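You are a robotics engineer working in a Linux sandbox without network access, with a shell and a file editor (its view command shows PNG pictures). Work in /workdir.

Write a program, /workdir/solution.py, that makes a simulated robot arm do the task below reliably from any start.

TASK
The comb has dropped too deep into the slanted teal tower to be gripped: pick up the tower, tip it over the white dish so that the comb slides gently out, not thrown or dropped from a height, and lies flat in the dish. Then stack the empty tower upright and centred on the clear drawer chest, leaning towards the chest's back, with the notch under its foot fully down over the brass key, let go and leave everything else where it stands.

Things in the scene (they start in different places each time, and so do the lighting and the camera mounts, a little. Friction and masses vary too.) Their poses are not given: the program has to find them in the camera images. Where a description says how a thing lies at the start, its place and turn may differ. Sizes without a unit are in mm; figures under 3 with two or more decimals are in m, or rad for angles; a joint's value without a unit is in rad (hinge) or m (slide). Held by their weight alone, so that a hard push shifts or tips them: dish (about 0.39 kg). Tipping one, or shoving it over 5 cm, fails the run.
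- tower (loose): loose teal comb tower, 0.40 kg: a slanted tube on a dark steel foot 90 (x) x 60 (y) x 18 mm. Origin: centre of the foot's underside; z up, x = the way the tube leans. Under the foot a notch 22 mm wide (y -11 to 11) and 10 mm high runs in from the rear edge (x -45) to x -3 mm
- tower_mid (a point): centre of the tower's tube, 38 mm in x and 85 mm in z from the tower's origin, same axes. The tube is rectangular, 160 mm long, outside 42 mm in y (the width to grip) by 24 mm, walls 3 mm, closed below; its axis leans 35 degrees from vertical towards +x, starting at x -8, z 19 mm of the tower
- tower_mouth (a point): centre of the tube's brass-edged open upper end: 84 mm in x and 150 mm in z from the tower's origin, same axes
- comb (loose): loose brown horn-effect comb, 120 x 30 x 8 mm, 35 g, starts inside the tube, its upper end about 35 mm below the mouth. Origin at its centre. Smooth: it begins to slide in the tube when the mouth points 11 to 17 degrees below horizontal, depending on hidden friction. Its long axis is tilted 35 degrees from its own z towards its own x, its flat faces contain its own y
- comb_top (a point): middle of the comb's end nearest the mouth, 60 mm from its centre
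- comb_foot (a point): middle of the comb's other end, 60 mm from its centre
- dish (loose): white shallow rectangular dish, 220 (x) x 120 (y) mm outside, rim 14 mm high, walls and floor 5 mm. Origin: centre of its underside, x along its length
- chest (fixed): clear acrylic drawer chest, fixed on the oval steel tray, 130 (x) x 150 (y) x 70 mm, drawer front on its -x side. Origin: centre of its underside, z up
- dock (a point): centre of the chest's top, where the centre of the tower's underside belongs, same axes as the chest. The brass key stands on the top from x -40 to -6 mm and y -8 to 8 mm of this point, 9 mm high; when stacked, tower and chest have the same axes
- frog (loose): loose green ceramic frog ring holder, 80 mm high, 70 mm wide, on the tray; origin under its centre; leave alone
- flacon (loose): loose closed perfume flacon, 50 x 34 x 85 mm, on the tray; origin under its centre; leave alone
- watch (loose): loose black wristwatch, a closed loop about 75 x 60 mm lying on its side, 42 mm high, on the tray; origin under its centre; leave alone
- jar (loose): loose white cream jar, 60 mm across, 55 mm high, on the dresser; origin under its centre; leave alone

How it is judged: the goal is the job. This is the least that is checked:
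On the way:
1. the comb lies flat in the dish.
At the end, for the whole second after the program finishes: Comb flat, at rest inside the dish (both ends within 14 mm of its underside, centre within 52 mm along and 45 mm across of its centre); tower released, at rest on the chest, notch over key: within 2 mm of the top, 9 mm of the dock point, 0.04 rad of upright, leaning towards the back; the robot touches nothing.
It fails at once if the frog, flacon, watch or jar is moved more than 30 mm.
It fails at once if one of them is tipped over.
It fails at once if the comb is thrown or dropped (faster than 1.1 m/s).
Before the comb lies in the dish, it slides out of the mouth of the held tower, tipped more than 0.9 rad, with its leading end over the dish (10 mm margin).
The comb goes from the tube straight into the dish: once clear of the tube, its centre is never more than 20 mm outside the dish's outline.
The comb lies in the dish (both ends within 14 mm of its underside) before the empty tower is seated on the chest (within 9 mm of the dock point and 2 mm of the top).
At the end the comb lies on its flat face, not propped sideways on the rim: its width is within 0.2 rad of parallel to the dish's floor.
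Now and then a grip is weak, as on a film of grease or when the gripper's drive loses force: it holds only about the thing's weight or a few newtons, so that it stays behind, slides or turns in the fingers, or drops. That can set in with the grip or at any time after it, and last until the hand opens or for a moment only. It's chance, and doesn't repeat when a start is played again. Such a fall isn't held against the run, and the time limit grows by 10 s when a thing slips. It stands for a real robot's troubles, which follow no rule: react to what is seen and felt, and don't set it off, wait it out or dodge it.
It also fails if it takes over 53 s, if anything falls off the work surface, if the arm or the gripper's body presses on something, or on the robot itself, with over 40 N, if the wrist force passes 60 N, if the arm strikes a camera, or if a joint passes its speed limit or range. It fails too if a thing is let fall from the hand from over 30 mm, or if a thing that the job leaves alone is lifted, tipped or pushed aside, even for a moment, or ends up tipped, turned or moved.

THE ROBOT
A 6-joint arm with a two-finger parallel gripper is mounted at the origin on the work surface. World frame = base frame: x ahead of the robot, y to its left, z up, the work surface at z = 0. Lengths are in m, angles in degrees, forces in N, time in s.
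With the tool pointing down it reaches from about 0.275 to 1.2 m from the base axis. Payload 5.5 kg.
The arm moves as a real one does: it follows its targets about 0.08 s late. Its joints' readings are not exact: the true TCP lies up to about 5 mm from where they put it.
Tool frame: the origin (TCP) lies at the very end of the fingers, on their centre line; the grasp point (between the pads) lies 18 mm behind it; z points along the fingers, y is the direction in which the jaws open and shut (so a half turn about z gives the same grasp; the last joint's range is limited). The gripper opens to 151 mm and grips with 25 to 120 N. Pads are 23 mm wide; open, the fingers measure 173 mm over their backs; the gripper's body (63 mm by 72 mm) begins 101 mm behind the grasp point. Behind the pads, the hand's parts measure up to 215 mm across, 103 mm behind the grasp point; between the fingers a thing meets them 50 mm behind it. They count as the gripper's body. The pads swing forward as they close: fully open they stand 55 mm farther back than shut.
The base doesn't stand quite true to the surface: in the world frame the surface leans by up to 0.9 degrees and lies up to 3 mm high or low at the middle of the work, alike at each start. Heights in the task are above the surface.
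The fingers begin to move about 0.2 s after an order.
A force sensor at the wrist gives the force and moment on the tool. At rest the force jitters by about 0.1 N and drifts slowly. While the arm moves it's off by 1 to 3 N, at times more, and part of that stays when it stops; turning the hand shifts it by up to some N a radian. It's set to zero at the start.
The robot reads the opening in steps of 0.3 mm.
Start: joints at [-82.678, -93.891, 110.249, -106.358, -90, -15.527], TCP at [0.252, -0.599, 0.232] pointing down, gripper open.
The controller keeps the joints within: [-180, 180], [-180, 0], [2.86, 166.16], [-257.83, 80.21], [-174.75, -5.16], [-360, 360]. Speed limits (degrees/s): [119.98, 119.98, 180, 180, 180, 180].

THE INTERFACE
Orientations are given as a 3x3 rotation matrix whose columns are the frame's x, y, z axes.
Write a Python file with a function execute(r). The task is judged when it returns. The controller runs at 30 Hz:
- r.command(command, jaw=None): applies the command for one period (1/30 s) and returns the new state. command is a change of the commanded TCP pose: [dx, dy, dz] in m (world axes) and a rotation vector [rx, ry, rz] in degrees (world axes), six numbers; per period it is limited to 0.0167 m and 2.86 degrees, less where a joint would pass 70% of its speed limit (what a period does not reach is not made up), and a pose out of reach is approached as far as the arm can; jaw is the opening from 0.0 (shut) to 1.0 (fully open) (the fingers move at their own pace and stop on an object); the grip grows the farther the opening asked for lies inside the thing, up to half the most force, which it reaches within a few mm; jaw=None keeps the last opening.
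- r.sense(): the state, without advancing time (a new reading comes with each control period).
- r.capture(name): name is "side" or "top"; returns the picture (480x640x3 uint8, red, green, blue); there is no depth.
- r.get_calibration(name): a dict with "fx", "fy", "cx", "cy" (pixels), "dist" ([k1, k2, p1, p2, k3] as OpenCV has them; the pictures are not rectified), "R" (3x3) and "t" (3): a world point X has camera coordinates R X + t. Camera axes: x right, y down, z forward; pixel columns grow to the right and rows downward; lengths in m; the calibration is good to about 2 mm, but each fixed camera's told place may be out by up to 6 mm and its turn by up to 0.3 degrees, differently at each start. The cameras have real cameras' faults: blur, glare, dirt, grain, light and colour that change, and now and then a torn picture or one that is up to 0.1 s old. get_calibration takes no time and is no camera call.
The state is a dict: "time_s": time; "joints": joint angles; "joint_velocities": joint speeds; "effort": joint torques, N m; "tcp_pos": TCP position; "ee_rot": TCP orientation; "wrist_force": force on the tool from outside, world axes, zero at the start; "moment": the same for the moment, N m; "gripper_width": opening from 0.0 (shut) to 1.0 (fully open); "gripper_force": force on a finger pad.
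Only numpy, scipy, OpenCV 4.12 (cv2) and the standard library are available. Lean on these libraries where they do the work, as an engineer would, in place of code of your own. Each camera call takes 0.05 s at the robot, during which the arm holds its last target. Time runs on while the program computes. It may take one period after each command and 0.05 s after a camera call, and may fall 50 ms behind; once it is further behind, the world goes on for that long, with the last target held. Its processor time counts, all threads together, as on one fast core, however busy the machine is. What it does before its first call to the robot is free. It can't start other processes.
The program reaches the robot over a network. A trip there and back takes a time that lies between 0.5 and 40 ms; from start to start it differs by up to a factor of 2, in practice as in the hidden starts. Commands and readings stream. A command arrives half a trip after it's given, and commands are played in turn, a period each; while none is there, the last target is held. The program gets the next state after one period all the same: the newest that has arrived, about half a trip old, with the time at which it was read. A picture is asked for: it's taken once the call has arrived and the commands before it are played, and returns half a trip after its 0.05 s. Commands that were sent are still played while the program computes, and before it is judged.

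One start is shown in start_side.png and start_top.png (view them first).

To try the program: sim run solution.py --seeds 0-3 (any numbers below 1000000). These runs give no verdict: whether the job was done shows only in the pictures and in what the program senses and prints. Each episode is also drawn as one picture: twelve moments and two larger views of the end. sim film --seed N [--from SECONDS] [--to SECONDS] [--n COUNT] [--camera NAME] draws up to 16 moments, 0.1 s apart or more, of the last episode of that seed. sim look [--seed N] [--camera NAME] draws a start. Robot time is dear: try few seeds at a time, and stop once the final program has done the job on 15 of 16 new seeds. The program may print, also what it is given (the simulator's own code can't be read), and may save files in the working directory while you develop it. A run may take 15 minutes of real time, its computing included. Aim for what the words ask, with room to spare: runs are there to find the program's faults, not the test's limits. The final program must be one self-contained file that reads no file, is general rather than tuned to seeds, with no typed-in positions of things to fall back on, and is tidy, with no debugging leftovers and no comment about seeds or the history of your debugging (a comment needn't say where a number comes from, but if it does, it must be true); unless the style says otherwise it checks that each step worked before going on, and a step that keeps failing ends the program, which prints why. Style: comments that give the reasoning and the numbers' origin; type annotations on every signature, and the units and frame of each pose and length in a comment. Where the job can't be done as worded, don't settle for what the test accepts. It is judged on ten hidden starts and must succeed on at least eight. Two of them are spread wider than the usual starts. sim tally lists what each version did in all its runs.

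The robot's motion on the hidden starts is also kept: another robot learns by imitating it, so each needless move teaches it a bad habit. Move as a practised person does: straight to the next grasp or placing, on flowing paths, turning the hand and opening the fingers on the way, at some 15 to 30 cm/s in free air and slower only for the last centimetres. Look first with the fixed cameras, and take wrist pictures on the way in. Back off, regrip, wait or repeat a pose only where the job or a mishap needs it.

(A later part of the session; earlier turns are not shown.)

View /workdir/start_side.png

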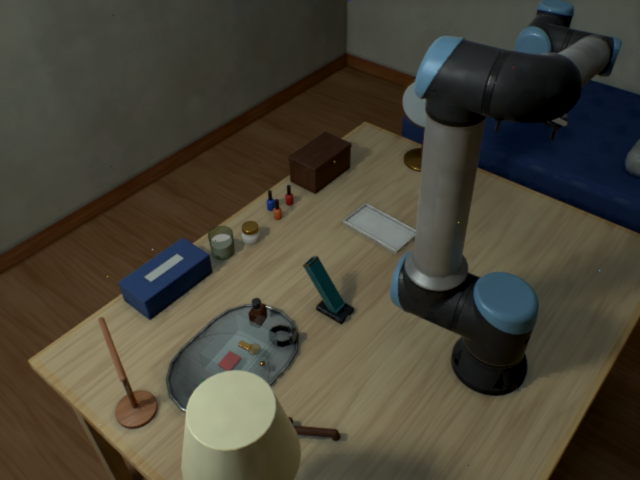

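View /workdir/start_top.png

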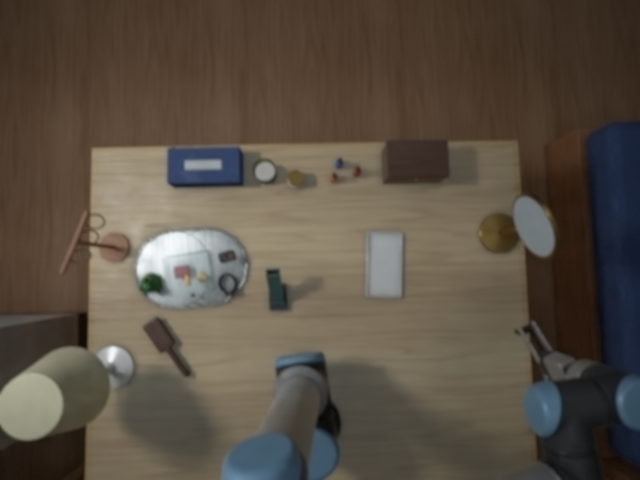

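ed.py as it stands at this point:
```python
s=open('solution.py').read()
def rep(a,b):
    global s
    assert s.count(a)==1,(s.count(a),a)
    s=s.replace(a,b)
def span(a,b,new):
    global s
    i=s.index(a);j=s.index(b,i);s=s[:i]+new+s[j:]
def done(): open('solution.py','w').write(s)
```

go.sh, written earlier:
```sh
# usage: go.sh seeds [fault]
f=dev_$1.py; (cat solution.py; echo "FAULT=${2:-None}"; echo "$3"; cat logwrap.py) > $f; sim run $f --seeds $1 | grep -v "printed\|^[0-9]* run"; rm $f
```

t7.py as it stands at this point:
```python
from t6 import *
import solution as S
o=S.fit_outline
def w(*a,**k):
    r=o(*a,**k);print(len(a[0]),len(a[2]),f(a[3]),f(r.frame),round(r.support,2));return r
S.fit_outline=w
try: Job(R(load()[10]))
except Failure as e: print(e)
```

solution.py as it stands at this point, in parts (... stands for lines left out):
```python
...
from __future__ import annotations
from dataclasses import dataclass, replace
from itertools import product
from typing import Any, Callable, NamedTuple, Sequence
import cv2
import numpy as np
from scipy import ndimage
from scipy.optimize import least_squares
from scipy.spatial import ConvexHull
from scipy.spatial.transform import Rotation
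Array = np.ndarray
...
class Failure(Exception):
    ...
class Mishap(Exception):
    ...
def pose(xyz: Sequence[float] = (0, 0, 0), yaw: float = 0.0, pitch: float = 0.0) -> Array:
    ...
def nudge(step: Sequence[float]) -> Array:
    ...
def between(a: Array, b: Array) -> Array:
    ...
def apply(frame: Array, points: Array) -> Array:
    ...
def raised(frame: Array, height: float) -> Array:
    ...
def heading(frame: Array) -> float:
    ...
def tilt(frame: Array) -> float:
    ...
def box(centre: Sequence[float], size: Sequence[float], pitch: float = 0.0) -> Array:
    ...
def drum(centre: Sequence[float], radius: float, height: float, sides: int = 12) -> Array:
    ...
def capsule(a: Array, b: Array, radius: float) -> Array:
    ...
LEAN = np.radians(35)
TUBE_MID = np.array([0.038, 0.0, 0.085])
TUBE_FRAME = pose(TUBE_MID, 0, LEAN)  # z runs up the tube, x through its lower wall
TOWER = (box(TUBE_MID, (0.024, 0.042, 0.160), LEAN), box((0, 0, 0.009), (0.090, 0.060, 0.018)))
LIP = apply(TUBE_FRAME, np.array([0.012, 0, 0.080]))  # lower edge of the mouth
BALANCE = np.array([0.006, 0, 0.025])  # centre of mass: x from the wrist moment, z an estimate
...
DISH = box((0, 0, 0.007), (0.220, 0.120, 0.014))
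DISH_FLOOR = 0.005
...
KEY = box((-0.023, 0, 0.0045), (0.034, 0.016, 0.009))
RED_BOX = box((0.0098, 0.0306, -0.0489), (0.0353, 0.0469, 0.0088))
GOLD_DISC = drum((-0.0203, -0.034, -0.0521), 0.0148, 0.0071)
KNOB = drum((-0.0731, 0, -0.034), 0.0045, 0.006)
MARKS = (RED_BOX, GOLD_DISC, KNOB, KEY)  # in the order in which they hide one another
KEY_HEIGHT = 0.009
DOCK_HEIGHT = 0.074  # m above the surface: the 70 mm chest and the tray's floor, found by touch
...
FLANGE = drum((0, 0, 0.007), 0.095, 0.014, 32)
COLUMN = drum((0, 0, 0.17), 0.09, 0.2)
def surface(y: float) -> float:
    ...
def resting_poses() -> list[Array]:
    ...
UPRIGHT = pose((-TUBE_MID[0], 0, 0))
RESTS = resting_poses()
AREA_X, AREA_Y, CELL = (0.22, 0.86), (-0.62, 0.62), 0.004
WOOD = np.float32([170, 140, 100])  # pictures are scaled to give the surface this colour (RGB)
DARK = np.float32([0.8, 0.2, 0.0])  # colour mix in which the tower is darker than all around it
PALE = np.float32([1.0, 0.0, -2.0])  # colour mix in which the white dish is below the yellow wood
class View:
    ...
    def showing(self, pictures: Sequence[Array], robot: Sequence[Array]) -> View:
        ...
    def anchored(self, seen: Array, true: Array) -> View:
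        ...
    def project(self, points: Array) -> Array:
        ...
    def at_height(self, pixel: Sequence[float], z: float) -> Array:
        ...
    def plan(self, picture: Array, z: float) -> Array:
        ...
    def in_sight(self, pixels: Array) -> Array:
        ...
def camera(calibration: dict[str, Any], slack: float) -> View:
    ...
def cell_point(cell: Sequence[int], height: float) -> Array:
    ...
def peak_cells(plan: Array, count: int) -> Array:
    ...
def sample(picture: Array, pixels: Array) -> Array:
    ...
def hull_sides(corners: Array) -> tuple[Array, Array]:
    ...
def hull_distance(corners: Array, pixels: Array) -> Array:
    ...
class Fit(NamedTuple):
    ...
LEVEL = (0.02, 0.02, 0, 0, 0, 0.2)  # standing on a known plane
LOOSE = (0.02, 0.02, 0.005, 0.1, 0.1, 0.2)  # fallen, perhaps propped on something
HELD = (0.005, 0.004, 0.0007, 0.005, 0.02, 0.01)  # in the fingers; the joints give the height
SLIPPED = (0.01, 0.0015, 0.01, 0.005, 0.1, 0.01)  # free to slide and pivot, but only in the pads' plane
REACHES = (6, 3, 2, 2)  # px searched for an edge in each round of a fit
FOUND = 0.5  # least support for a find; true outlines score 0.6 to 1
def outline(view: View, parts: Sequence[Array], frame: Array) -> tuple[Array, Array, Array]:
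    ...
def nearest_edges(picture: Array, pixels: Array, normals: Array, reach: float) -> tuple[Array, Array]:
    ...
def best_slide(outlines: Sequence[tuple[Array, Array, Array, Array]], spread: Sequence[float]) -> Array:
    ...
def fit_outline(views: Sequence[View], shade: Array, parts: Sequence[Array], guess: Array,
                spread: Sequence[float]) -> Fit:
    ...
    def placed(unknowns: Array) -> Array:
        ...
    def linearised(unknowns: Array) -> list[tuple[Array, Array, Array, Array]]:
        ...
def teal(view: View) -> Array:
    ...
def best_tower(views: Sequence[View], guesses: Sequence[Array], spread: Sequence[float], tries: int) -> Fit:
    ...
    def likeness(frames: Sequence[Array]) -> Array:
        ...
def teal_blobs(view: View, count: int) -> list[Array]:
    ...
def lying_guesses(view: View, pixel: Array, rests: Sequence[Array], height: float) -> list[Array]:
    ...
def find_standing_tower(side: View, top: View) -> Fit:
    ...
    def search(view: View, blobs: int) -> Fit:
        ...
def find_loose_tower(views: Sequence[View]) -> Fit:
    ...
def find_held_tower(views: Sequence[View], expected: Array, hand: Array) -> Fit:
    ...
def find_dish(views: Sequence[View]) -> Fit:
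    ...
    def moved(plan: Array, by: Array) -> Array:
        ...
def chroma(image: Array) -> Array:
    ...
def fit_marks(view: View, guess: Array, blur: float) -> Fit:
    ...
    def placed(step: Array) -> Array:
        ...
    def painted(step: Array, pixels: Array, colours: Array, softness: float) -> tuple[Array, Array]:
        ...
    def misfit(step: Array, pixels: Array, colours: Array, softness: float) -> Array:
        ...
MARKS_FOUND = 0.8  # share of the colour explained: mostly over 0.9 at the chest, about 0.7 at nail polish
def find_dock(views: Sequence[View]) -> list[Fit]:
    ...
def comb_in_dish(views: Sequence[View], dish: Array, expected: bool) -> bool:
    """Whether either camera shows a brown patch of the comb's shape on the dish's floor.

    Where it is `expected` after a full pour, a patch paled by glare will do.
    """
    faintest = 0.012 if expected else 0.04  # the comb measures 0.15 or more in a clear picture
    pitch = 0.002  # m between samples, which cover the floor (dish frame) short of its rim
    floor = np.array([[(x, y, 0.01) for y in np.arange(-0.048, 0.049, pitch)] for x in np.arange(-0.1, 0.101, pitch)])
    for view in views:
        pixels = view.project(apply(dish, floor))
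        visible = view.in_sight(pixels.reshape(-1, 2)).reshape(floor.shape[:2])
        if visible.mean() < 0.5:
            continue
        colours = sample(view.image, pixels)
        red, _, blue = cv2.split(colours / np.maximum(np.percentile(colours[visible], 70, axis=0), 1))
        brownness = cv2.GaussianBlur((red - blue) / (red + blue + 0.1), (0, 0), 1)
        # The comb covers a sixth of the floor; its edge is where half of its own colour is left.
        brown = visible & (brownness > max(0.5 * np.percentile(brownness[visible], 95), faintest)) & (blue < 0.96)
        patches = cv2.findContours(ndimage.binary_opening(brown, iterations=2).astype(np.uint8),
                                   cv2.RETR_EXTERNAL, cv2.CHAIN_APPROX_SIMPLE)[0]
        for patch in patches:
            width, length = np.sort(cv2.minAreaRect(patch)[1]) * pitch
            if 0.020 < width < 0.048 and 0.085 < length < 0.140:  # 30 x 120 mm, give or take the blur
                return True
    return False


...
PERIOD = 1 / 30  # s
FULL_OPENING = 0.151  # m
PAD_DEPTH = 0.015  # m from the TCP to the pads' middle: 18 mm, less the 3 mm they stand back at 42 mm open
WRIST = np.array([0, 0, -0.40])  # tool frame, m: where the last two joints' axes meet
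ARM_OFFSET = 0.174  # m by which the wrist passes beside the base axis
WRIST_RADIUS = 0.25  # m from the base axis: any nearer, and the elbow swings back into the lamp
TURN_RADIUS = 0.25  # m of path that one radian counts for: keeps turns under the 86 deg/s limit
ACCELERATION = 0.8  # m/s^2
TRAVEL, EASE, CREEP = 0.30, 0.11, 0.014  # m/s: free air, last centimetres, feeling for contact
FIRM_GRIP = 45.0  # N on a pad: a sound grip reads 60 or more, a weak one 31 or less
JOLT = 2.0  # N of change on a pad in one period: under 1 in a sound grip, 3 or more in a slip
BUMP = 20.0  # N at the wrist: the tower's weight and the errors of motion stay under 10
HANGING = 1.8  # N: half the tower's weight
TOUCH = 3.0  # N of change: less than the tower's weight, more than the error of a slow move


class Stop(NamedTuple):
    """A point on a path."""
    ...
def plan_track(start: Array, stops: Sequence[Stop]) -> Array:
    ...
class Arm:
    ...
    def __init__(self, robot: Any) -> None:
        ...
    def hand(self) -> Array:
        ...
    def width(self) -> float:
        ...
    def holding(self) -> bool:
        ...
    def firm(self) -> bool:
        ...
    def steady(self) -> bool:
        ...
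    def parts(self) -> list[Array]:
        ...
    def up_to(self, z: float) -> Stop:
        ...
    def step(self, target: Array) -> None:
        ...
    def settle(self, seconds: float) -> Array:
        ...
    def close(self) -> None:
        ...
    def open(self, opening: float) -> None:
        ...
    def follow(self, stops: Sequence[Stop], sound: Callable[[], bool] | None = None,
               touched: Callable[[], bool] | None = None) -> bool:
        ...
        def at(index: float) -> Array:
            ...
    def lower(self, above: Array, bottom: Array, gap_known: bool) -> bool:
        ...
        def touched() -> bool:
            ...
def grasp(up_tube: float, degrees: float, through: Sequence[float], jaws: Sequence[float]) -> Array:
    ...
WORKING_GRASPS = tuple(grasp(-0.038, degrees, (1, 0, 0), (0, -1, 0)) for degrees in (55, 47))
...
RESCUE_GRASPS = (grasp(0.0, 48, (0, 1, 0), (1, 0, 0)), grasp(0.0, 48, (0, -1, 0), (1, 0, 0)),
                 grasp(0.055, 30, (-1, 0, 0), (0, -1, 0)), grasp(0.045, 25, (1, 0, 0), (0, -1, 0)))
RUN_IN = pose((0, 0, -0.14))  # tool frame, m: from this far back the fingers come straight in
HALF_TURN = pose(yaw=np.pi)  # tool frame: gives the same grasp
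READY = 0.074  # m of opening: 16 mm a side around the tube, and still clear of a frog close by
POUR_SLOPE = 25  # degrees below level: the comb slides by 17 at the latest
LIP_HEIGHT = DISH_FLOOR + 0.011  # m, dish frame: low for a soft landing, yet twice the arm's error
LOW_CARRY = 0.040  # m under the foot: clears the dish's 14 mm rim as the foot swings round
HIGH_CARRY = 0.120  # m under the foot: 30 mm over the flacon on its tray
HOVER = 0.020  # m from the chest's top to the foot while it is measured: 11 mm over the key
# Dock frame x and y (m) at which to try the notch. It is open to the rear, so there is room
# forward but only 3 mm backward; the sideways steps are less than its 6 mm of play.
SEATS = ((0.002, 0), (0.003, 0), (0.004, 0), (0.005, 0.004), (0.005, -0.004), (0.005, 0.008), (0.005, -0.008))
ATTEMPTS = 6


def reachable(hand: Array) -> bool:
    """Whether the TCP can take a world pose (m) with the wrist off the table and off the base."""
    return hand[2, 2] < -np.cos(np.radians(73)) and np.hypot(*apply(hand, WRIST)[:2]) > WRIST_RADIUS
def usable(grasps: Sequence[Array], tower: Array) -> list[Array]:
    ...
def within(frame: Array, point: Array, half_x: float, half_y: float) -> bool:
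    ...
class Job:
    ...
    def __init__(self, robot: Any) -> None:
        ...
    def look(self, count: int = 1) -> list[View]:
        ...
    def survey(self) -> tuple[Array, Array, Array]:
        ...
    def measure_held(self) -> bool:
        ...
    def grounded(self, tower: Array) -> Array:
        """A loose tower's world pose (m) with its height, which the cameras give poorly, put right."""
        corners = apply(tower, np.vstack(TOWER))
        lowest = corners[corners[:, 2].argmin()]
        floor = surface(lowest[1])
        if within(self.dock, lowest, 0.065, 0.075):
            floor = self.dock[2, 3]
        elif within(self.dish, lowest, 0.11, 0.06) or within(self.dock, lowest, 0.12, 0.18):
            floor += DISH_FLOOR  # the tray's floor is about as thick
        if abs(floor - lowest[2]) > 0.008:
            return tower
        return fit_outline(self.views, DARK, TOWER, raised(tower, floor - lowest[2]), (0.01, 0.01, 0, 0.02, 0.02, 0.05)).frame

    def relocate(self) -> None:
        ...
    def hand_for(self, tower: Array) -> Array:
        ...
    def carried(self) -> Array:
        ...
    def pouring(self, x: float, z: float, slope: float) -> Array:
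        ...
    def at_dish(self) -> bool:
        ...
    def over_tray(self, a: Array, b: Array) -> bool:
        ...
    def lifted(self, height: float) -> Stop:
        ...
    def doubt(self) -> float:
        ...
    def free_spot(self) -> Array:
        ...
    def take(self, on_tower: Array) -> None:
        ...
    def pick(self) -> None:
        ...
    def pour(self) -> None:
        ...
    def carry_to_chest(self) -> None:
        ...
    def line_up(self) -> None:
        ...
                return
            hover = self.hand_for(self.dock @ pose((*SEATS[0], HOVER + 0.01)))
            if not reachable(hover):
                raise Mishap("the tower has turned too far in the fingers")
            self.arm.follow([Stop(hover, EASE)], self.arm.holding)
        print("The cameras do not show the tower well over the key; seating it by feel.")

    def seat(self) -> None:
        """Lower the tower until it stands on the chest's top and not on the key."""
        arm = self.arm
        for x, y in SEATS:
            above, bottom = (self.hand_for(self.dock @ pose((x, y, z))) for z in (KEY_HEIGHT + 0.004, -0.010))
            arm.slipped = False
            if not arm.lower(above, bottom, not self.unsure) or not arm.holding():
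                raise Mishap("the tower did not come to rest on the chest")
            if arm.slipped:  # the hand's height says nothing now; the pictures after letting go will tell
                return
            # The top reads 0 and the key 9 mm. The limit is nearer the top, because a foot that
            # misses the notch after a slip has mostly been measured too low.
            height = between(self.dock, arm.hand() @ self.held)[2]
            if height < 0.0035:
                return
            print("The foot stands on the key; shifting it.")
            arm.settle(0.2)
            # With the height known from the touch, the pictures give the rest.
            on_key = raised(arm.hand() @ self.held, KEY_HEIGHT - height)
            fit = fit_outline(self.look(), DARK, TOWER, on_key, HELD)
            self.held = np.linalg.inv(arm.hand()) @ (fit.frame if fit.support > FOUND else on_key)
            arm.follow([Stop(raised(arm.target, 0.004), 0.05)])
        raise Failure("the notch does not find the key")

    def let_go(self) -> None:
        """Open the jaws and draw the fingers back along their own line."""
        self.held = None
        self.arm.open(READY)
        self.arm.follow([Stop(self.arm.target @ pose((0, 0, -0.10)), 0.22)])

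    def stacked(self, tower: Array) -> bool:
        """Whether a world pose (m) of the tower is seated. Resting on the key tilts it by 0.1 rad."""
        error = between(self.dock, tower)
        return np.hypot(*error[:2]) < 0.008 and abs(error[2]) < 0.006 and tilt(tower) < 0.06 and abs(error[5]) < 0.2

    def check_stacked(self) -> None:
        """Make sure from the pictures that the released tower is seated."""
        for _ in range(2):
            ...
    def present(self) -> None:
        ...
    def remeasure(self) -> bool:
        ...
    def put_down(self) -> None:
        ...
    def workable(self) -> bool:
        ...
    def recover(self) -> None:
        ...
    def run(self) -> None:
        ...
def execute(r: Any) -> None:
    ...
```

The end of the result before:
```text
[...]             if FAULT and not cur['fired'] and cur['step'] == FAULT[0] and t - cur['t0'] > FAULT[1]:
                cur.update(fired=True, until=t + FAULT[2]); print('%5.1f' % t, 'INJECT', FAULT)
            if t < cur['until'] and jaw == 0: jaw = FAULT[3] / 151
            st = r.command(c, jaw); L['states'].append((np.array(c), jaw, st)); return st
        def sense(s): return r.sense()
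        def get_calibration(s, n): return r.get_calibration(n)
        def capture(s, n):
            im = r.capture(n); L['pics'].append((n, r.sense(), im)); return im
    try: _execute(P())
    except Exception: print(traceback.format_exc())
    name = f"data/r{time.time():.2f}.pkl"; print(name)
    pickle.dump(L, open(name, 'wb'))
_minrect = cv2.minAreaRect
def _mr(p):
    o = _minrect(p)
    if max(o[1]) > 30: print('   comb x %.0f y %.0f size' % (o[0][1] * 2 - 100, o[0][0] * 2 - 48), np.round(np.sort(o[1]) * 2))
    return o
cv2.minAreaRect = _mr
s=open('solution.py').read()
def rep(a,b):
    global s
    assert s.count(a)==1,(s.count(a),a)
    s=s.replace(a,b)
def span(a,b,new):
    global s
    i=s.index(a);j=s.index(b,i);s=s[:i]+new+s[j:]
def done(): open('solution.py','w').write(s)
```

```bash
cd /workdir && python3 - <<'E'
from ed import *
rep("""        return fit_outline(self.views, DARK, TOWER, raised(tower, floor - lowest[2]), (0.01, 0.01, 0, 0.02, 0.02, 0.05)).frame
""","""        on_floor = raised(tower, floor - lowest[2])
        return fit_outline(self.views, DARK, TOWER, on_floor, (0.01, 0.01, 0, 0.02, 0.02, 0.05)).frame
""")
rep("a sound grip reads 60 or more, a weak one 31 or less","a sound grip reads about 60 or more, a weak one under 40")
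rep("  # the comb measures 0.15 or more in a clear picture","  # least brownness; the dish's own white is 0")
rep("""The limit is nearer the top, because a foot that
            # misses the notch after a slip has mostly been measured too low.""","""The limit is nearer the top, because a needless
            # shift costs little and letting go on the key costs a whole new grasp.""")
done()
E
awk 'length>120' solution.py; python3 -m pyflakes solution.py; python3 -c "import solution"; md5sum solution.py; sim run solution.py --seeds 100-103
```

```text
63a8dd1468c6d28959ef5602ed4282ad  solution.py
seed 100: ran (17.07 s, 0.45 s of it while the program computed)
  peaks (forces smoothed over 0.04 s; joint_speed as a share of its limit): {'wrist_N': 9.04, 'joint_speed': 0.35}
  printed:
    Done: the comb lies in the dish and the tower is seated on the chest.
seed 101: ran (16.52 s, 0.45 s of it while the program computed)
  peaks (forces smoothed over 0.04 s; joint_speed as a share of its limit): {'wrist_N': 14.01, 'joint_speed': 0.39}
  printed:
    Done: the comb lies in the dish and the tower is seated on the chest.
seed 102: ran (17.16 s, 0.42 s of it while the program computed)
  peaks (forces smoothed over 0.04 s; joint_speed as a share of its limit): {'wrist_N': 9.43, 'joint_speed': 0.42}
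  printed:
    Done: the comb lies in the dish and the tower is seated on the chest.
seed 103: ran (17.82 s, 0.31 s of it while the program computed)
  peaks (forces smoothed over 0.04 s; joint_speed as a share of its limit): {'wrist_N': 17.66, 'joint_speed': 0.44}
  printed:
    Done: the comb lies in the dish and the tower is seated on the chest.
seed 100 drawn, picture: /workdir/pics/film_53_100.png
seed 101 drawn, picture: /workdir/pics/film_53_101.png
seed 102 drawn, picture: /workdir/pics/film_53_102.png
seed 103 drawn, picture: /workdir/pics/film_53_103.png
4 run
```

View /workdir/pics/film_53_100.png

View /workdir/pics/film_53_101.png

View /workdir/pics/film_53_102.png

View /workdir/pics/film_53_103.png

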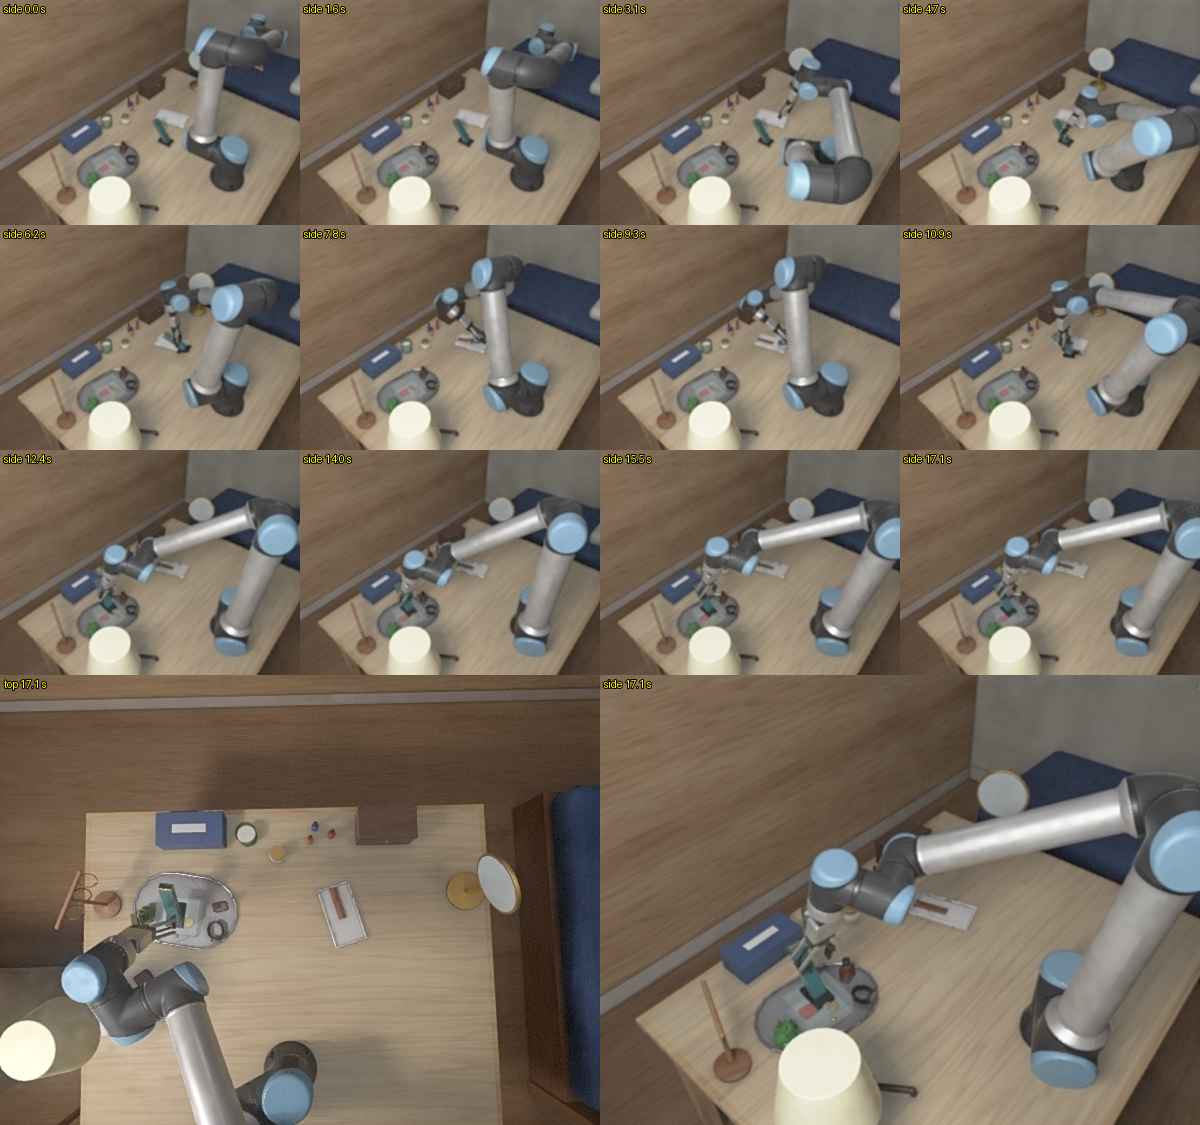

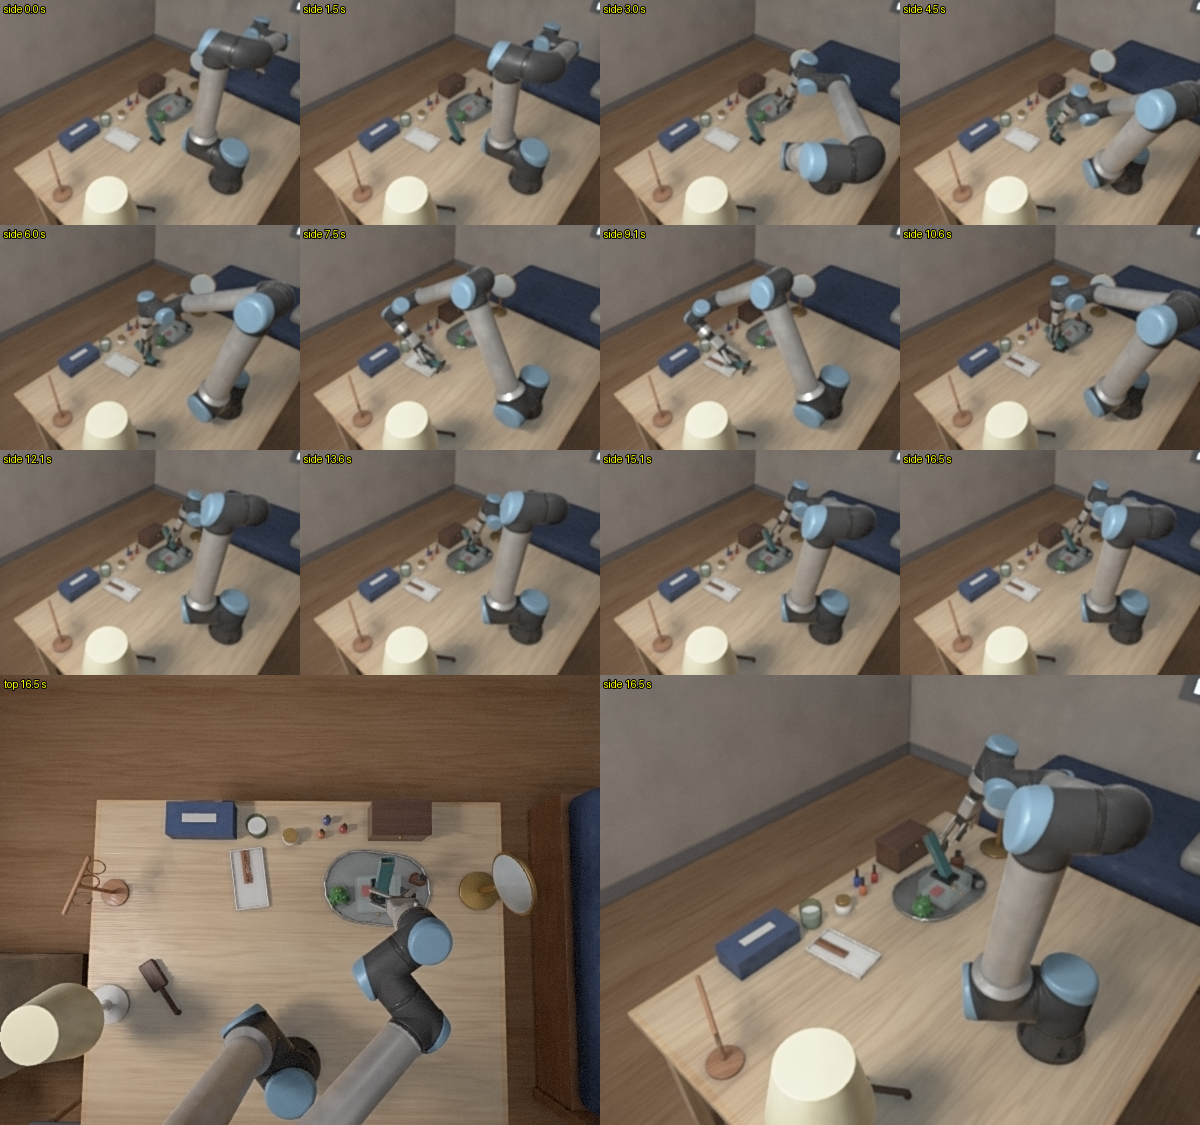

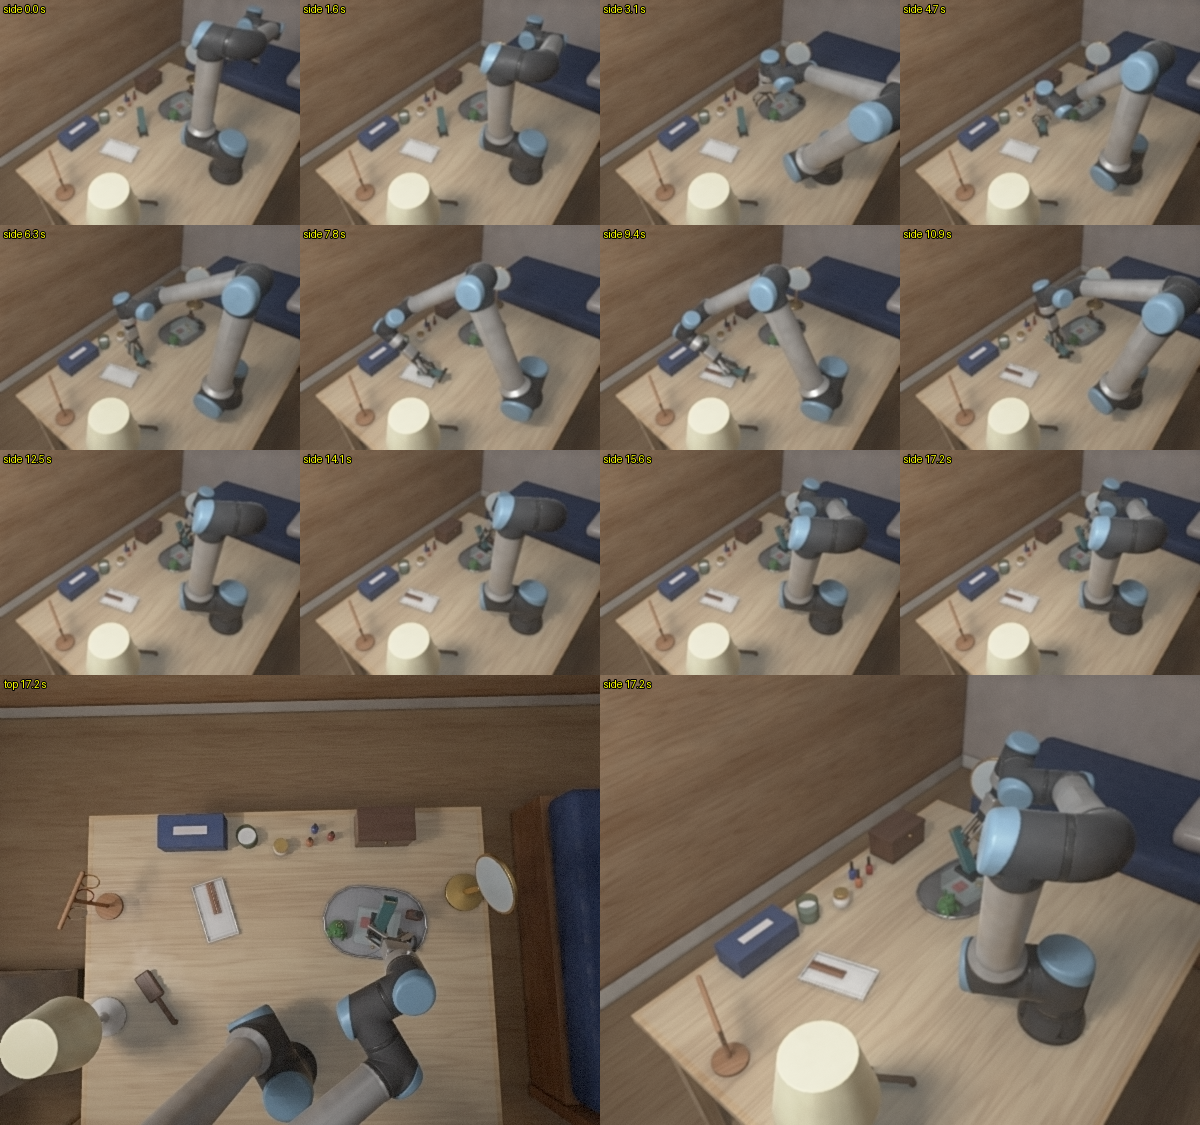

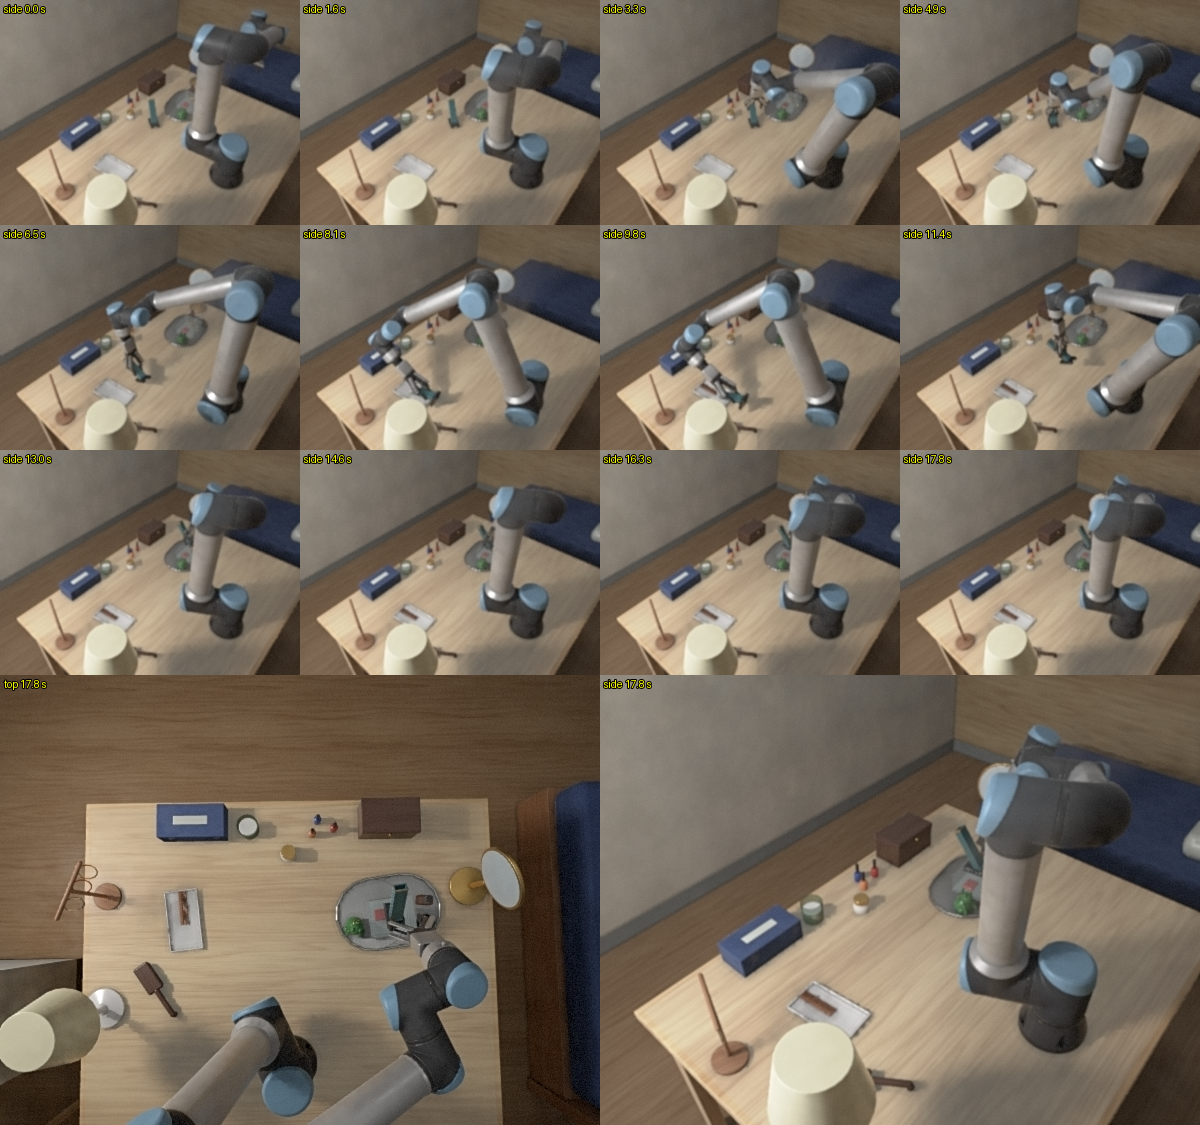

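```bash
cd /workdir && sim run solution.py --seeds 104-107
```

```bash
cd /workdir && sh go.sh 103; python3 - <<'E'
import pickle,glob,numpy as np
np.set_printoptions(precision=1,suppress=True)
L=pickle.load(open(sorted(glob.glob('data/r*.pkl'))[-1],'rb'))
for c,j,s in L['states']:
    if np.linalg.norm(s['wrist_force'])>8: print(round(s['time_s'],2),np.array(s['wrist_force']),np.array(s['tcp_pos'])*1000,round(s['gripper_width']*151,1),round(s['gripper_force']))
E
```

```text
seed 104: ran (16.99 s, 0.32 s of it while the program computed)
  peaks (forces smoothed over 0.04 s; joint_speed as a share of its limit): {'wrist_N': 12.15, 'joint_speed': 0.33}
  printed:
    Done: the comb lies in the dish and the tower is seated on the chest.
seed 105: ran (18.47 s, 0.56 s of it while the program computed)
  peaks (forces smoothed over 0.04 s; joint_speed as a share of its limit): {'wrist_N': 10.36, 'joint_speed': 0.39}
  printed:
    Done: the comb lies in the dish and the tower is seated on the chest.
seed 106: ran (17.19 s, 0.35 s of it while the program computed)
  peaks (forces smoothed over 0.04 s; joint_speed as a share of its limit): {'wrist_N': 10.6, 'joint_speed': 0.41}
  printed:
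    Done: the comb lies in the dish and the tower is seated on the chest.
seed 107: ran (17.15 s, 0.54 s of it while the program computed)
  peaks (forces smoothed over 0.04 s; joint_speed as a share of its limit): {'wrist_N': 8.25, 'joint_speed': 0.36}
  printed:
    Done: the comb lies in the dish and the tower is seated on the chest.
seed 104 drawn, picture: /workdir/pics/film_57_104.png
seed 105 drawn, picture: /workdir/pics/film_57_105.png
seed 106 drawn, picture: /workdir/pics/film_57_106.png
seed 107 drawn, picture: /workdir/pics/film_57_107.png
4 run
```

```text
seed 103: ran (18.61 s, 0.47 s of it while the program computed)
  peaks (forces smoothed over 0.04 s; joint_speed as a share of its limit): {'wrist_N': 15.95, 'joint_speed': 0.44}
      0.7 survey [array([584.1, -57.3, -35.8]), array([514.4, 381.1,   6.7]), array([ 516. , -363.4,    7.1])]
    Mishap at 12.7 s: the grip gave way.
     13.2 measure_held (True, array([ 4.5, -0.8, -0.1,  0. , -3.7, -0. ]))
       comb x 40 y -3 size [ 30. 120.]
     14.7 measure_held (True, array([ 0. ,  0.1, -0.2,  0. ,  0.1, -0. ]))
     15.8 seat [ 2.3 -0.3  2.4 -0.  -0.   0. ]
     17.3 stacked (True, array([ 1.9, -2.6, -0. ,  0.4,  0.4, -0.7]))
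    Done: the comb lies in the dish and the tower is seated on the chest.
    data/r1799220322.41.pkl
seed 103 drawn, picture: /workdir/pics/film_58_103.png
4.47 [ -4.8 -10.2   4. ] [601.4 -69.8  35.3] 50.3 2
4.54 [-3.8  1.1 17.3] [601.6 -69.9  35.6] 40.5 53
15.74 [-1.7  1.9 10. ] [ 537.  -364.8  111. ] 39.9 70
15.78 [-2.2  2.5 14.7] [ 537.3 -365.   111. ] 39.9 70
15.81 [-2.1  2.9 18.2] [ 537.5 -365.3  110.9] 39.9 71
15.84 [-0.3  2.4  9. ] [ 537.5 -365.3  111.1] 39.9 70
```

```bash
cd /workdir && for d in $(ls -dtr /tmp/bash_jobs.*/*/); do if grep -q " seat \[" $d/stdout 2>/dev/null; then echo "== $(stat -c %y $d/stdout | cut -c12-19)"; grep -h "^seed.*ran\| seat \[\|stacked (\|on the key\|INJECT\|measure_held" $d/stdout | cut -c1-110; fi; done | tail -230
```

```bash
cd /workdir && cat > ends.py <<'E'
import sys,glob,cv2,numpy as np
rows=[]
for s in sys.argv[1:]:
    f=sorted(glob.glob(f'pics/film_*_{s}.png'),key=lambda p:int(p.split('_')[1]))[-1]
    im=cv2.imread(f)[675:]
    a=im[90:310,60:540]; b=im[80:400,620:1060]
    a=cv2.resize(a,None,fx=1.75,fy=1.75,interpolation=cv2.INTER_CUBIC); b=cv2.resize(b,(int(440*385/320),385),interpolation=cv2.INTER_CUBIC)
    r=np.hstack([a,b]); cv2.putText(r,s,(5,20),0,0.7,(0,255,255),2); rows.append(r)
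cv2.imwrite('pics/t.png',np.vstack(rows))
E
python3 ends.py 104 105 106 107
```

View /workdir/pics/t.png

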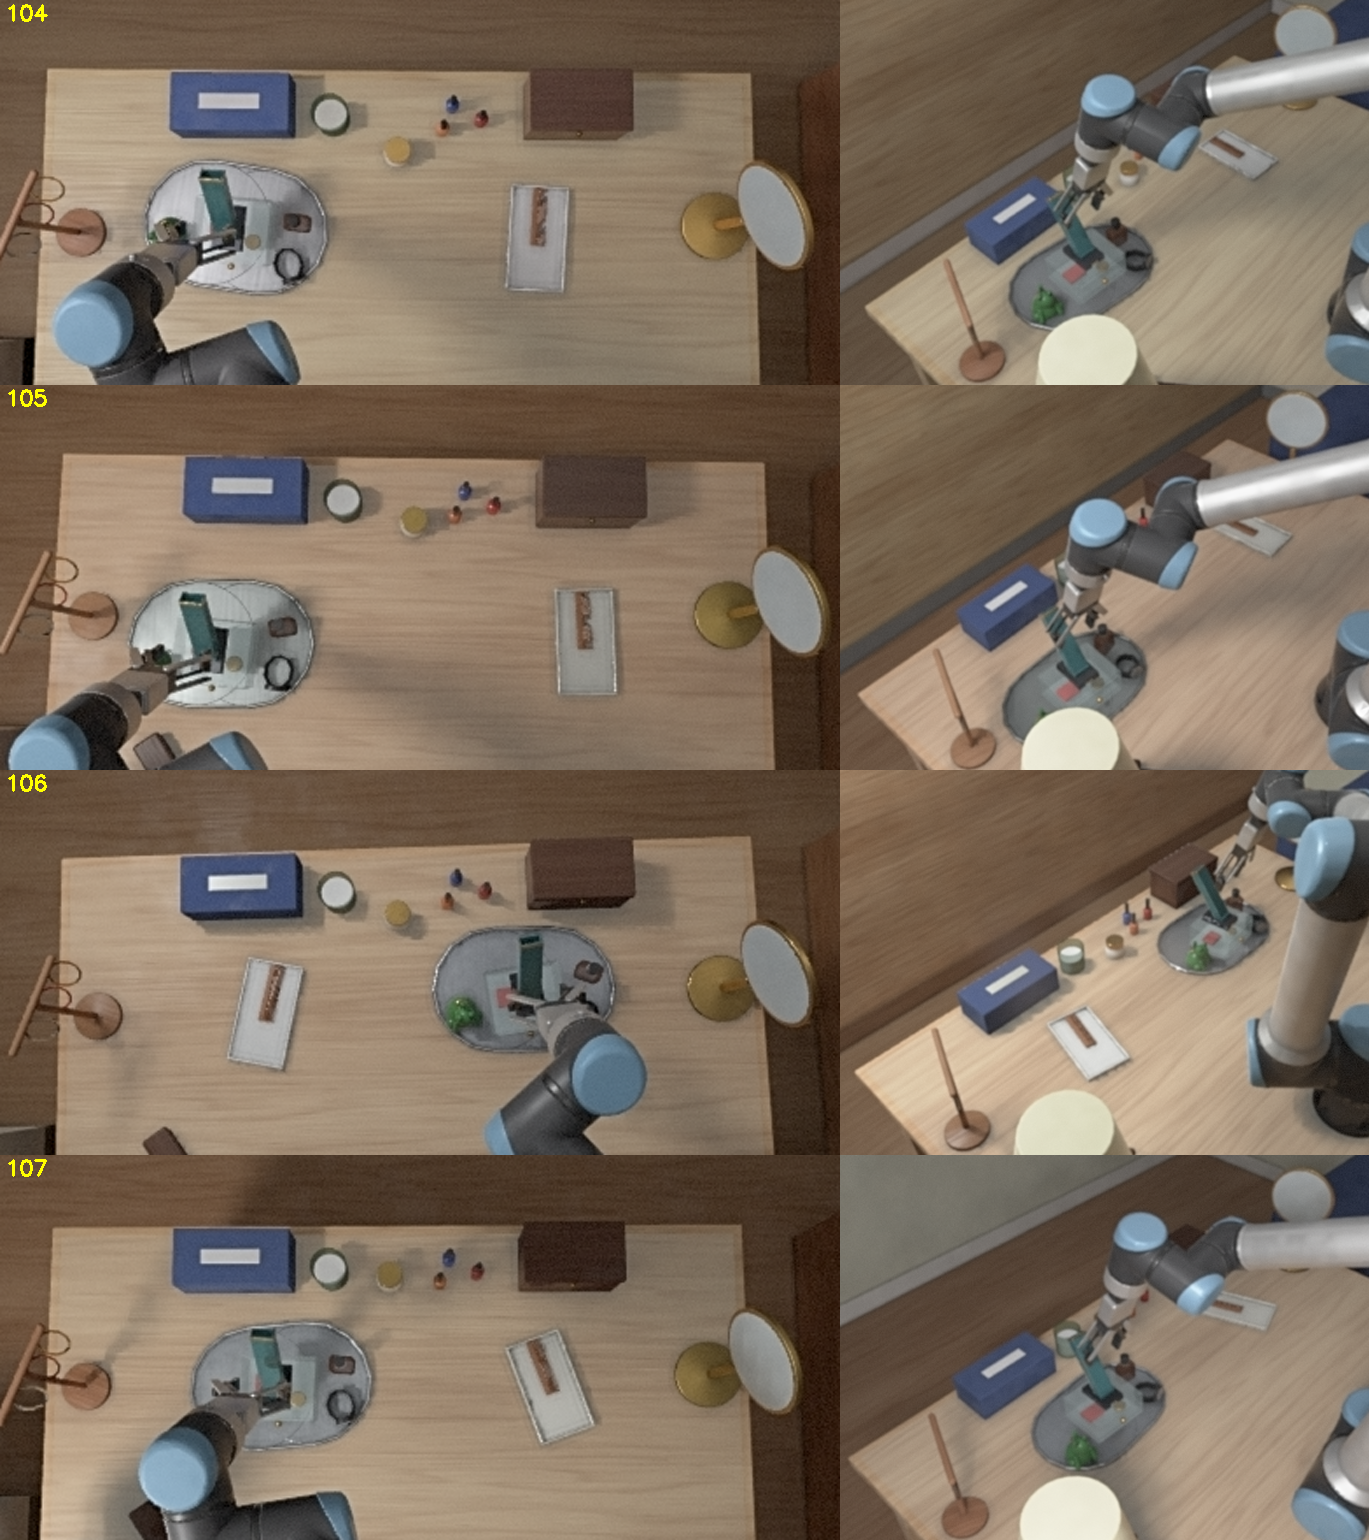

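```bash
cd /workdir && ls data/r*.pkl | wc -l; cat > t18.py <<'E'
import pickle,glob,numpy as np
from solution import *
np.set_printoptions(precision=1,suppress=True)
def H(s):
    o=pose(s['tcp_pos']);o[:3,:3]=s['ee_rot'];return o
for f in sorted(glob.glob('data/r*.pkl')):
    L=pickle.load(open(f,'rb'))
    try:
        S=L['states']; pics=list(L['pics'])
        jaw=np.array([j if j is not None else 1 for c,j,s in S])
        cl=np.where((jaw[1:]==0)&(jaw[:-1]>0))[0]; op=np.where((jaw[1:]>0)&(jaw[:-1]==0))[0]
        if len(cl)!=1 or len(op)!=1: continue
        class R:
            st=pics[0][1]
            def sense(s): return s.st
            def get_calibration(s,n): return L['cal'][n]
            def capture(s,n):
                k=[i for i,p in enumerate(pics) if p[0]==n][0]; return pics.pop(k)[2]
        j=Job(R())
        g=[s for c,_,s in S[cl[0]:] if s['gripper_force']>45][4]
        F=np.array([s['gripper_force'] for c,_,s in S[cl[0]:op[0]] if s['time_s']>g['time_s']])
        T=H(S[op[0]][2])@np.linalg.inv(H(g))@j.tower
        print(f[-10:],'dock',j.dock[:2,3]*1000,'seat',between(j.dock,T)[:3]*1000,'slip' if np.abs(np.diff(F)).max()>2 else '')
    except Exception as e: print(f,repr(e)[:60])
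E
python3 t18.py
```

```text
33
303.55.pkl dock [ 563.  -361.1] seat [-1.4  5.8  0.6] 
376.02.pkl dock [610.5 360.8] seat [ 7.7 -4.2  0.2] 
376.72.pkl dock [ 593.7 -329.7] seat [ 1.9 -1.9 -0.3] 
376.85.pkl dock [ 558.  -288.7] seat [ 0.4 -2.6  0.4] 
377.21.pkl dock [ 523.3 -195.7] seat [1.7 4.1 0.7] 
412.64.pkl dock [564.1 378.2] seat [ 3.1 -5.1  0. ] 
412.76.pkl dock [ 529.5 -217.4] seat [ 1.1 -6.8 -0.5] 
413.79.pkl dock [582.5 304. ] seat [ 4.5 -4.2  0. ] 
418.28.pkl dock [492.8 395.3] seat [ 7.6 -7.3  3.1] slip
206.56.pkl dock [ 582.5 -333.4] seat [-0.9 -3.1 -0.5] 
212.50.pkl dock [ 565.9 -268.8] seat [-3.5  3.   5. ] slip
219.31.pkl dock [565.3 373.2] seat [-10.1  -3.8   2.8] slip
078.42.pkl dock [ 508.7 -285.3] seat [ 0.9  2.3 20.2] 
092.36.pkl dock [ 582.5 -333.4] seat [-38.1 -11.4  -0.7] 
439.79.pkl dock [ 564.  -300.5] seat [-1.6  4.3 -0.4] 
440.59.pkl dock [503.8 311.4] seat [ 0.2 -2.   0.4] 
440.83.pkl dock [ 522.5 -216.6] seat [ 0.5  1.2 -0.2] 
322.41.pkl dock [ 516.  -363.4] seat [-3.7 -4.4  3. ] slip
```

```bash
cd /workdir && python3 - <<'E'
from ed import *
span("    def seat(self)","    def let_go(self)",'''    def seat(self) -> None:
        """Lower the tower until it stands on the chest's top and not on the key."""
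        arm = self.arm
        clear = KEY_HEIGHT + 0.004  # m over the top from which the foot can move sideways
        touches: list[Array] = []  # world poses (m) of the TCP wherever the foot seemed to be on the key
        for x, y in SEATS:
            heights = (clear + KEY_HEIGHT * bool(touches), -0.010)  # m, dock frame
            above, bottom = (self.hand_for(self.dock @ pose((x, y, z))) for z in heights)
            arm.slipped = False
            if not arm.lower(above, bottom, not self.unsure) or not arm.holding():
                raise Mishap("the tower did not come to rest on the chest")
            if arm.slipped:  # the hand's height says nothing now; the pictures after letting go will tell
                return
            # The top reads 0 and the key 9 mm: within 1 mm as a rule, but within some mm after a slip.
            height = between(self.dock, arm.hand() @ self.held)[2]
            if height < 0.004:
                return
            if touches and arm.target[2, 3] - touches[0][2, 3] > KEY_HEIGHT / 2:
                print("This is the key, so the first touch was on the top after all; going back there.")
                arm.follow([Stop(raised(arm.target, clear - KEY_HEIGHT), 0.05)])
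                arm.lower(raised(touches[0], clear), raised(touches[0], -0.005), True)
                return
            print("The foot seems to stand on the key; shifting it.")
            touches.append(arm.target)
            arm.settle(0.2)
            # With the height known from the touch, the pictures give the rest.
            on_key = raised(arm.hand() @ self.held, KEY_HEIGHT - height)
            fit = fit_outline(self.look(), DARK, TOWER, on_key, HELD)
            self.held = np.linalg.inv(arm.hand()) @ (fit.frame if fit.support > FOUND else on_key)
            arm.follow([Stop(raised(arm.target, clear), 0.08)])  # out of the notch, should it be in after all
        raise Failure("the notch does not find the key")

''')
rep("SEATS = ((0.002, 0), (0.003, 0), (0.004, 0), (0.005, 0.004), (0.005, -0.004), (0.005, 0.008), (0.005, -0.008))",
    "SEATS = ((0.002, 0), (0.003, 0), (0.005, 0.004), (0.005, -0.004), (0.005, 0.008), (0.005, -0.008))")
rep("BUMP = 20.0  # N at the wrist: the tower's weight and the errors of motion stay under 10","BUMP = 20.0  # N at the wrist: in free air, the tower's weight and the errors of motion stay under 10")
done()
E
sh go.sh 104 None '
_s=Job.seat
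def _seat(self):
    self.held = np.linalg.inv(self.arm.hand()) @ pose((0,0,0.005)) @ self.arm.hand() @ self.held
    _s(self)
Job.seat=_seat' &
sh go.sh 106 None '
_s=Job.seat
def _seat(self):
    self.dock = self.dock @ pose((0,0.006,0))
    _s(self)
Job.seat=_seat'; wait
```

```text
seed 106: ran (23.41 s, 0.51 s of it while the program computed)
  peaks (forces smoothed over 0.04 s; joint_speed as a share of its limit): {'wrist_N': 12.18, 'joint_speed': 0.41}
      0.7 survey [array([519.2,  57.8, -22.9]), array([600.4, 300.2, -12.4]), array([ 612.8, -245.6,    7. ])]
       comb x 40 y -2 size [ 28. 120.]
     13.1 measure_held (True, array([-0.4, -5.7, -0. ,  0.1, -1. , -0.2]))
    The foot seems to stand on the key; shifting it.
    The foot seems to stand on the key; shifting it.
    The foot seems to stand on the key; shifting it.
     20.5 seat [ 5.4 -4.2  0.6 -0.  -0.   0. ]
     22.0 stacked (True, array([ 4.4, -3.6,  0.2,  0.7, -0.1,  0.4]))
    Done: the comb lies in the dish and the tower is seated on the chest.
    data/r1799220478.10.pkl
seed 106 drawn, picture: /workdir/pics/film_59_106.png
seed 104: ran (24.06 s, 0.53 s of it while the program computed)
  peaks (forces smoothed over 0.04 s; joint_speed as a share of its limit): {'wrist_N': 12.66, 'joint_speed': 0.33}
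      0.7 survey [array([487.2, -27. ,   7.7]), array([ 594.5, -287.4,   -3.4]), array([603.3, 336.5,  -4.4])]
       comb x 36 y 2 size [ 28. 104.]
     12.9 measure_held (True, array([-3. ,  5.4, -0.2,  0.1, -0.6, -0.3]))
    The foot seems to stand on the key; shifting it.
    The foot seems to stand on the key; shifting it.
    The foot seems to stand on the key; shifting it.
    This is the key, so the first touch was on the top after all; going back there.
     21.2 seat [-0.5  2.9  8.6  0.5  0.4 -1.1]
     22.7 stacked (True, array([ 1.4,  0.6, -0.1,  0.7,  0.4,  0.4]))
    Done: the comb lies in the dish and the tower is seated on the chest.
    data/r1799220479.36.pkl
seed 104 drawn, picture: /workdir/pics/film_60_104.png
```

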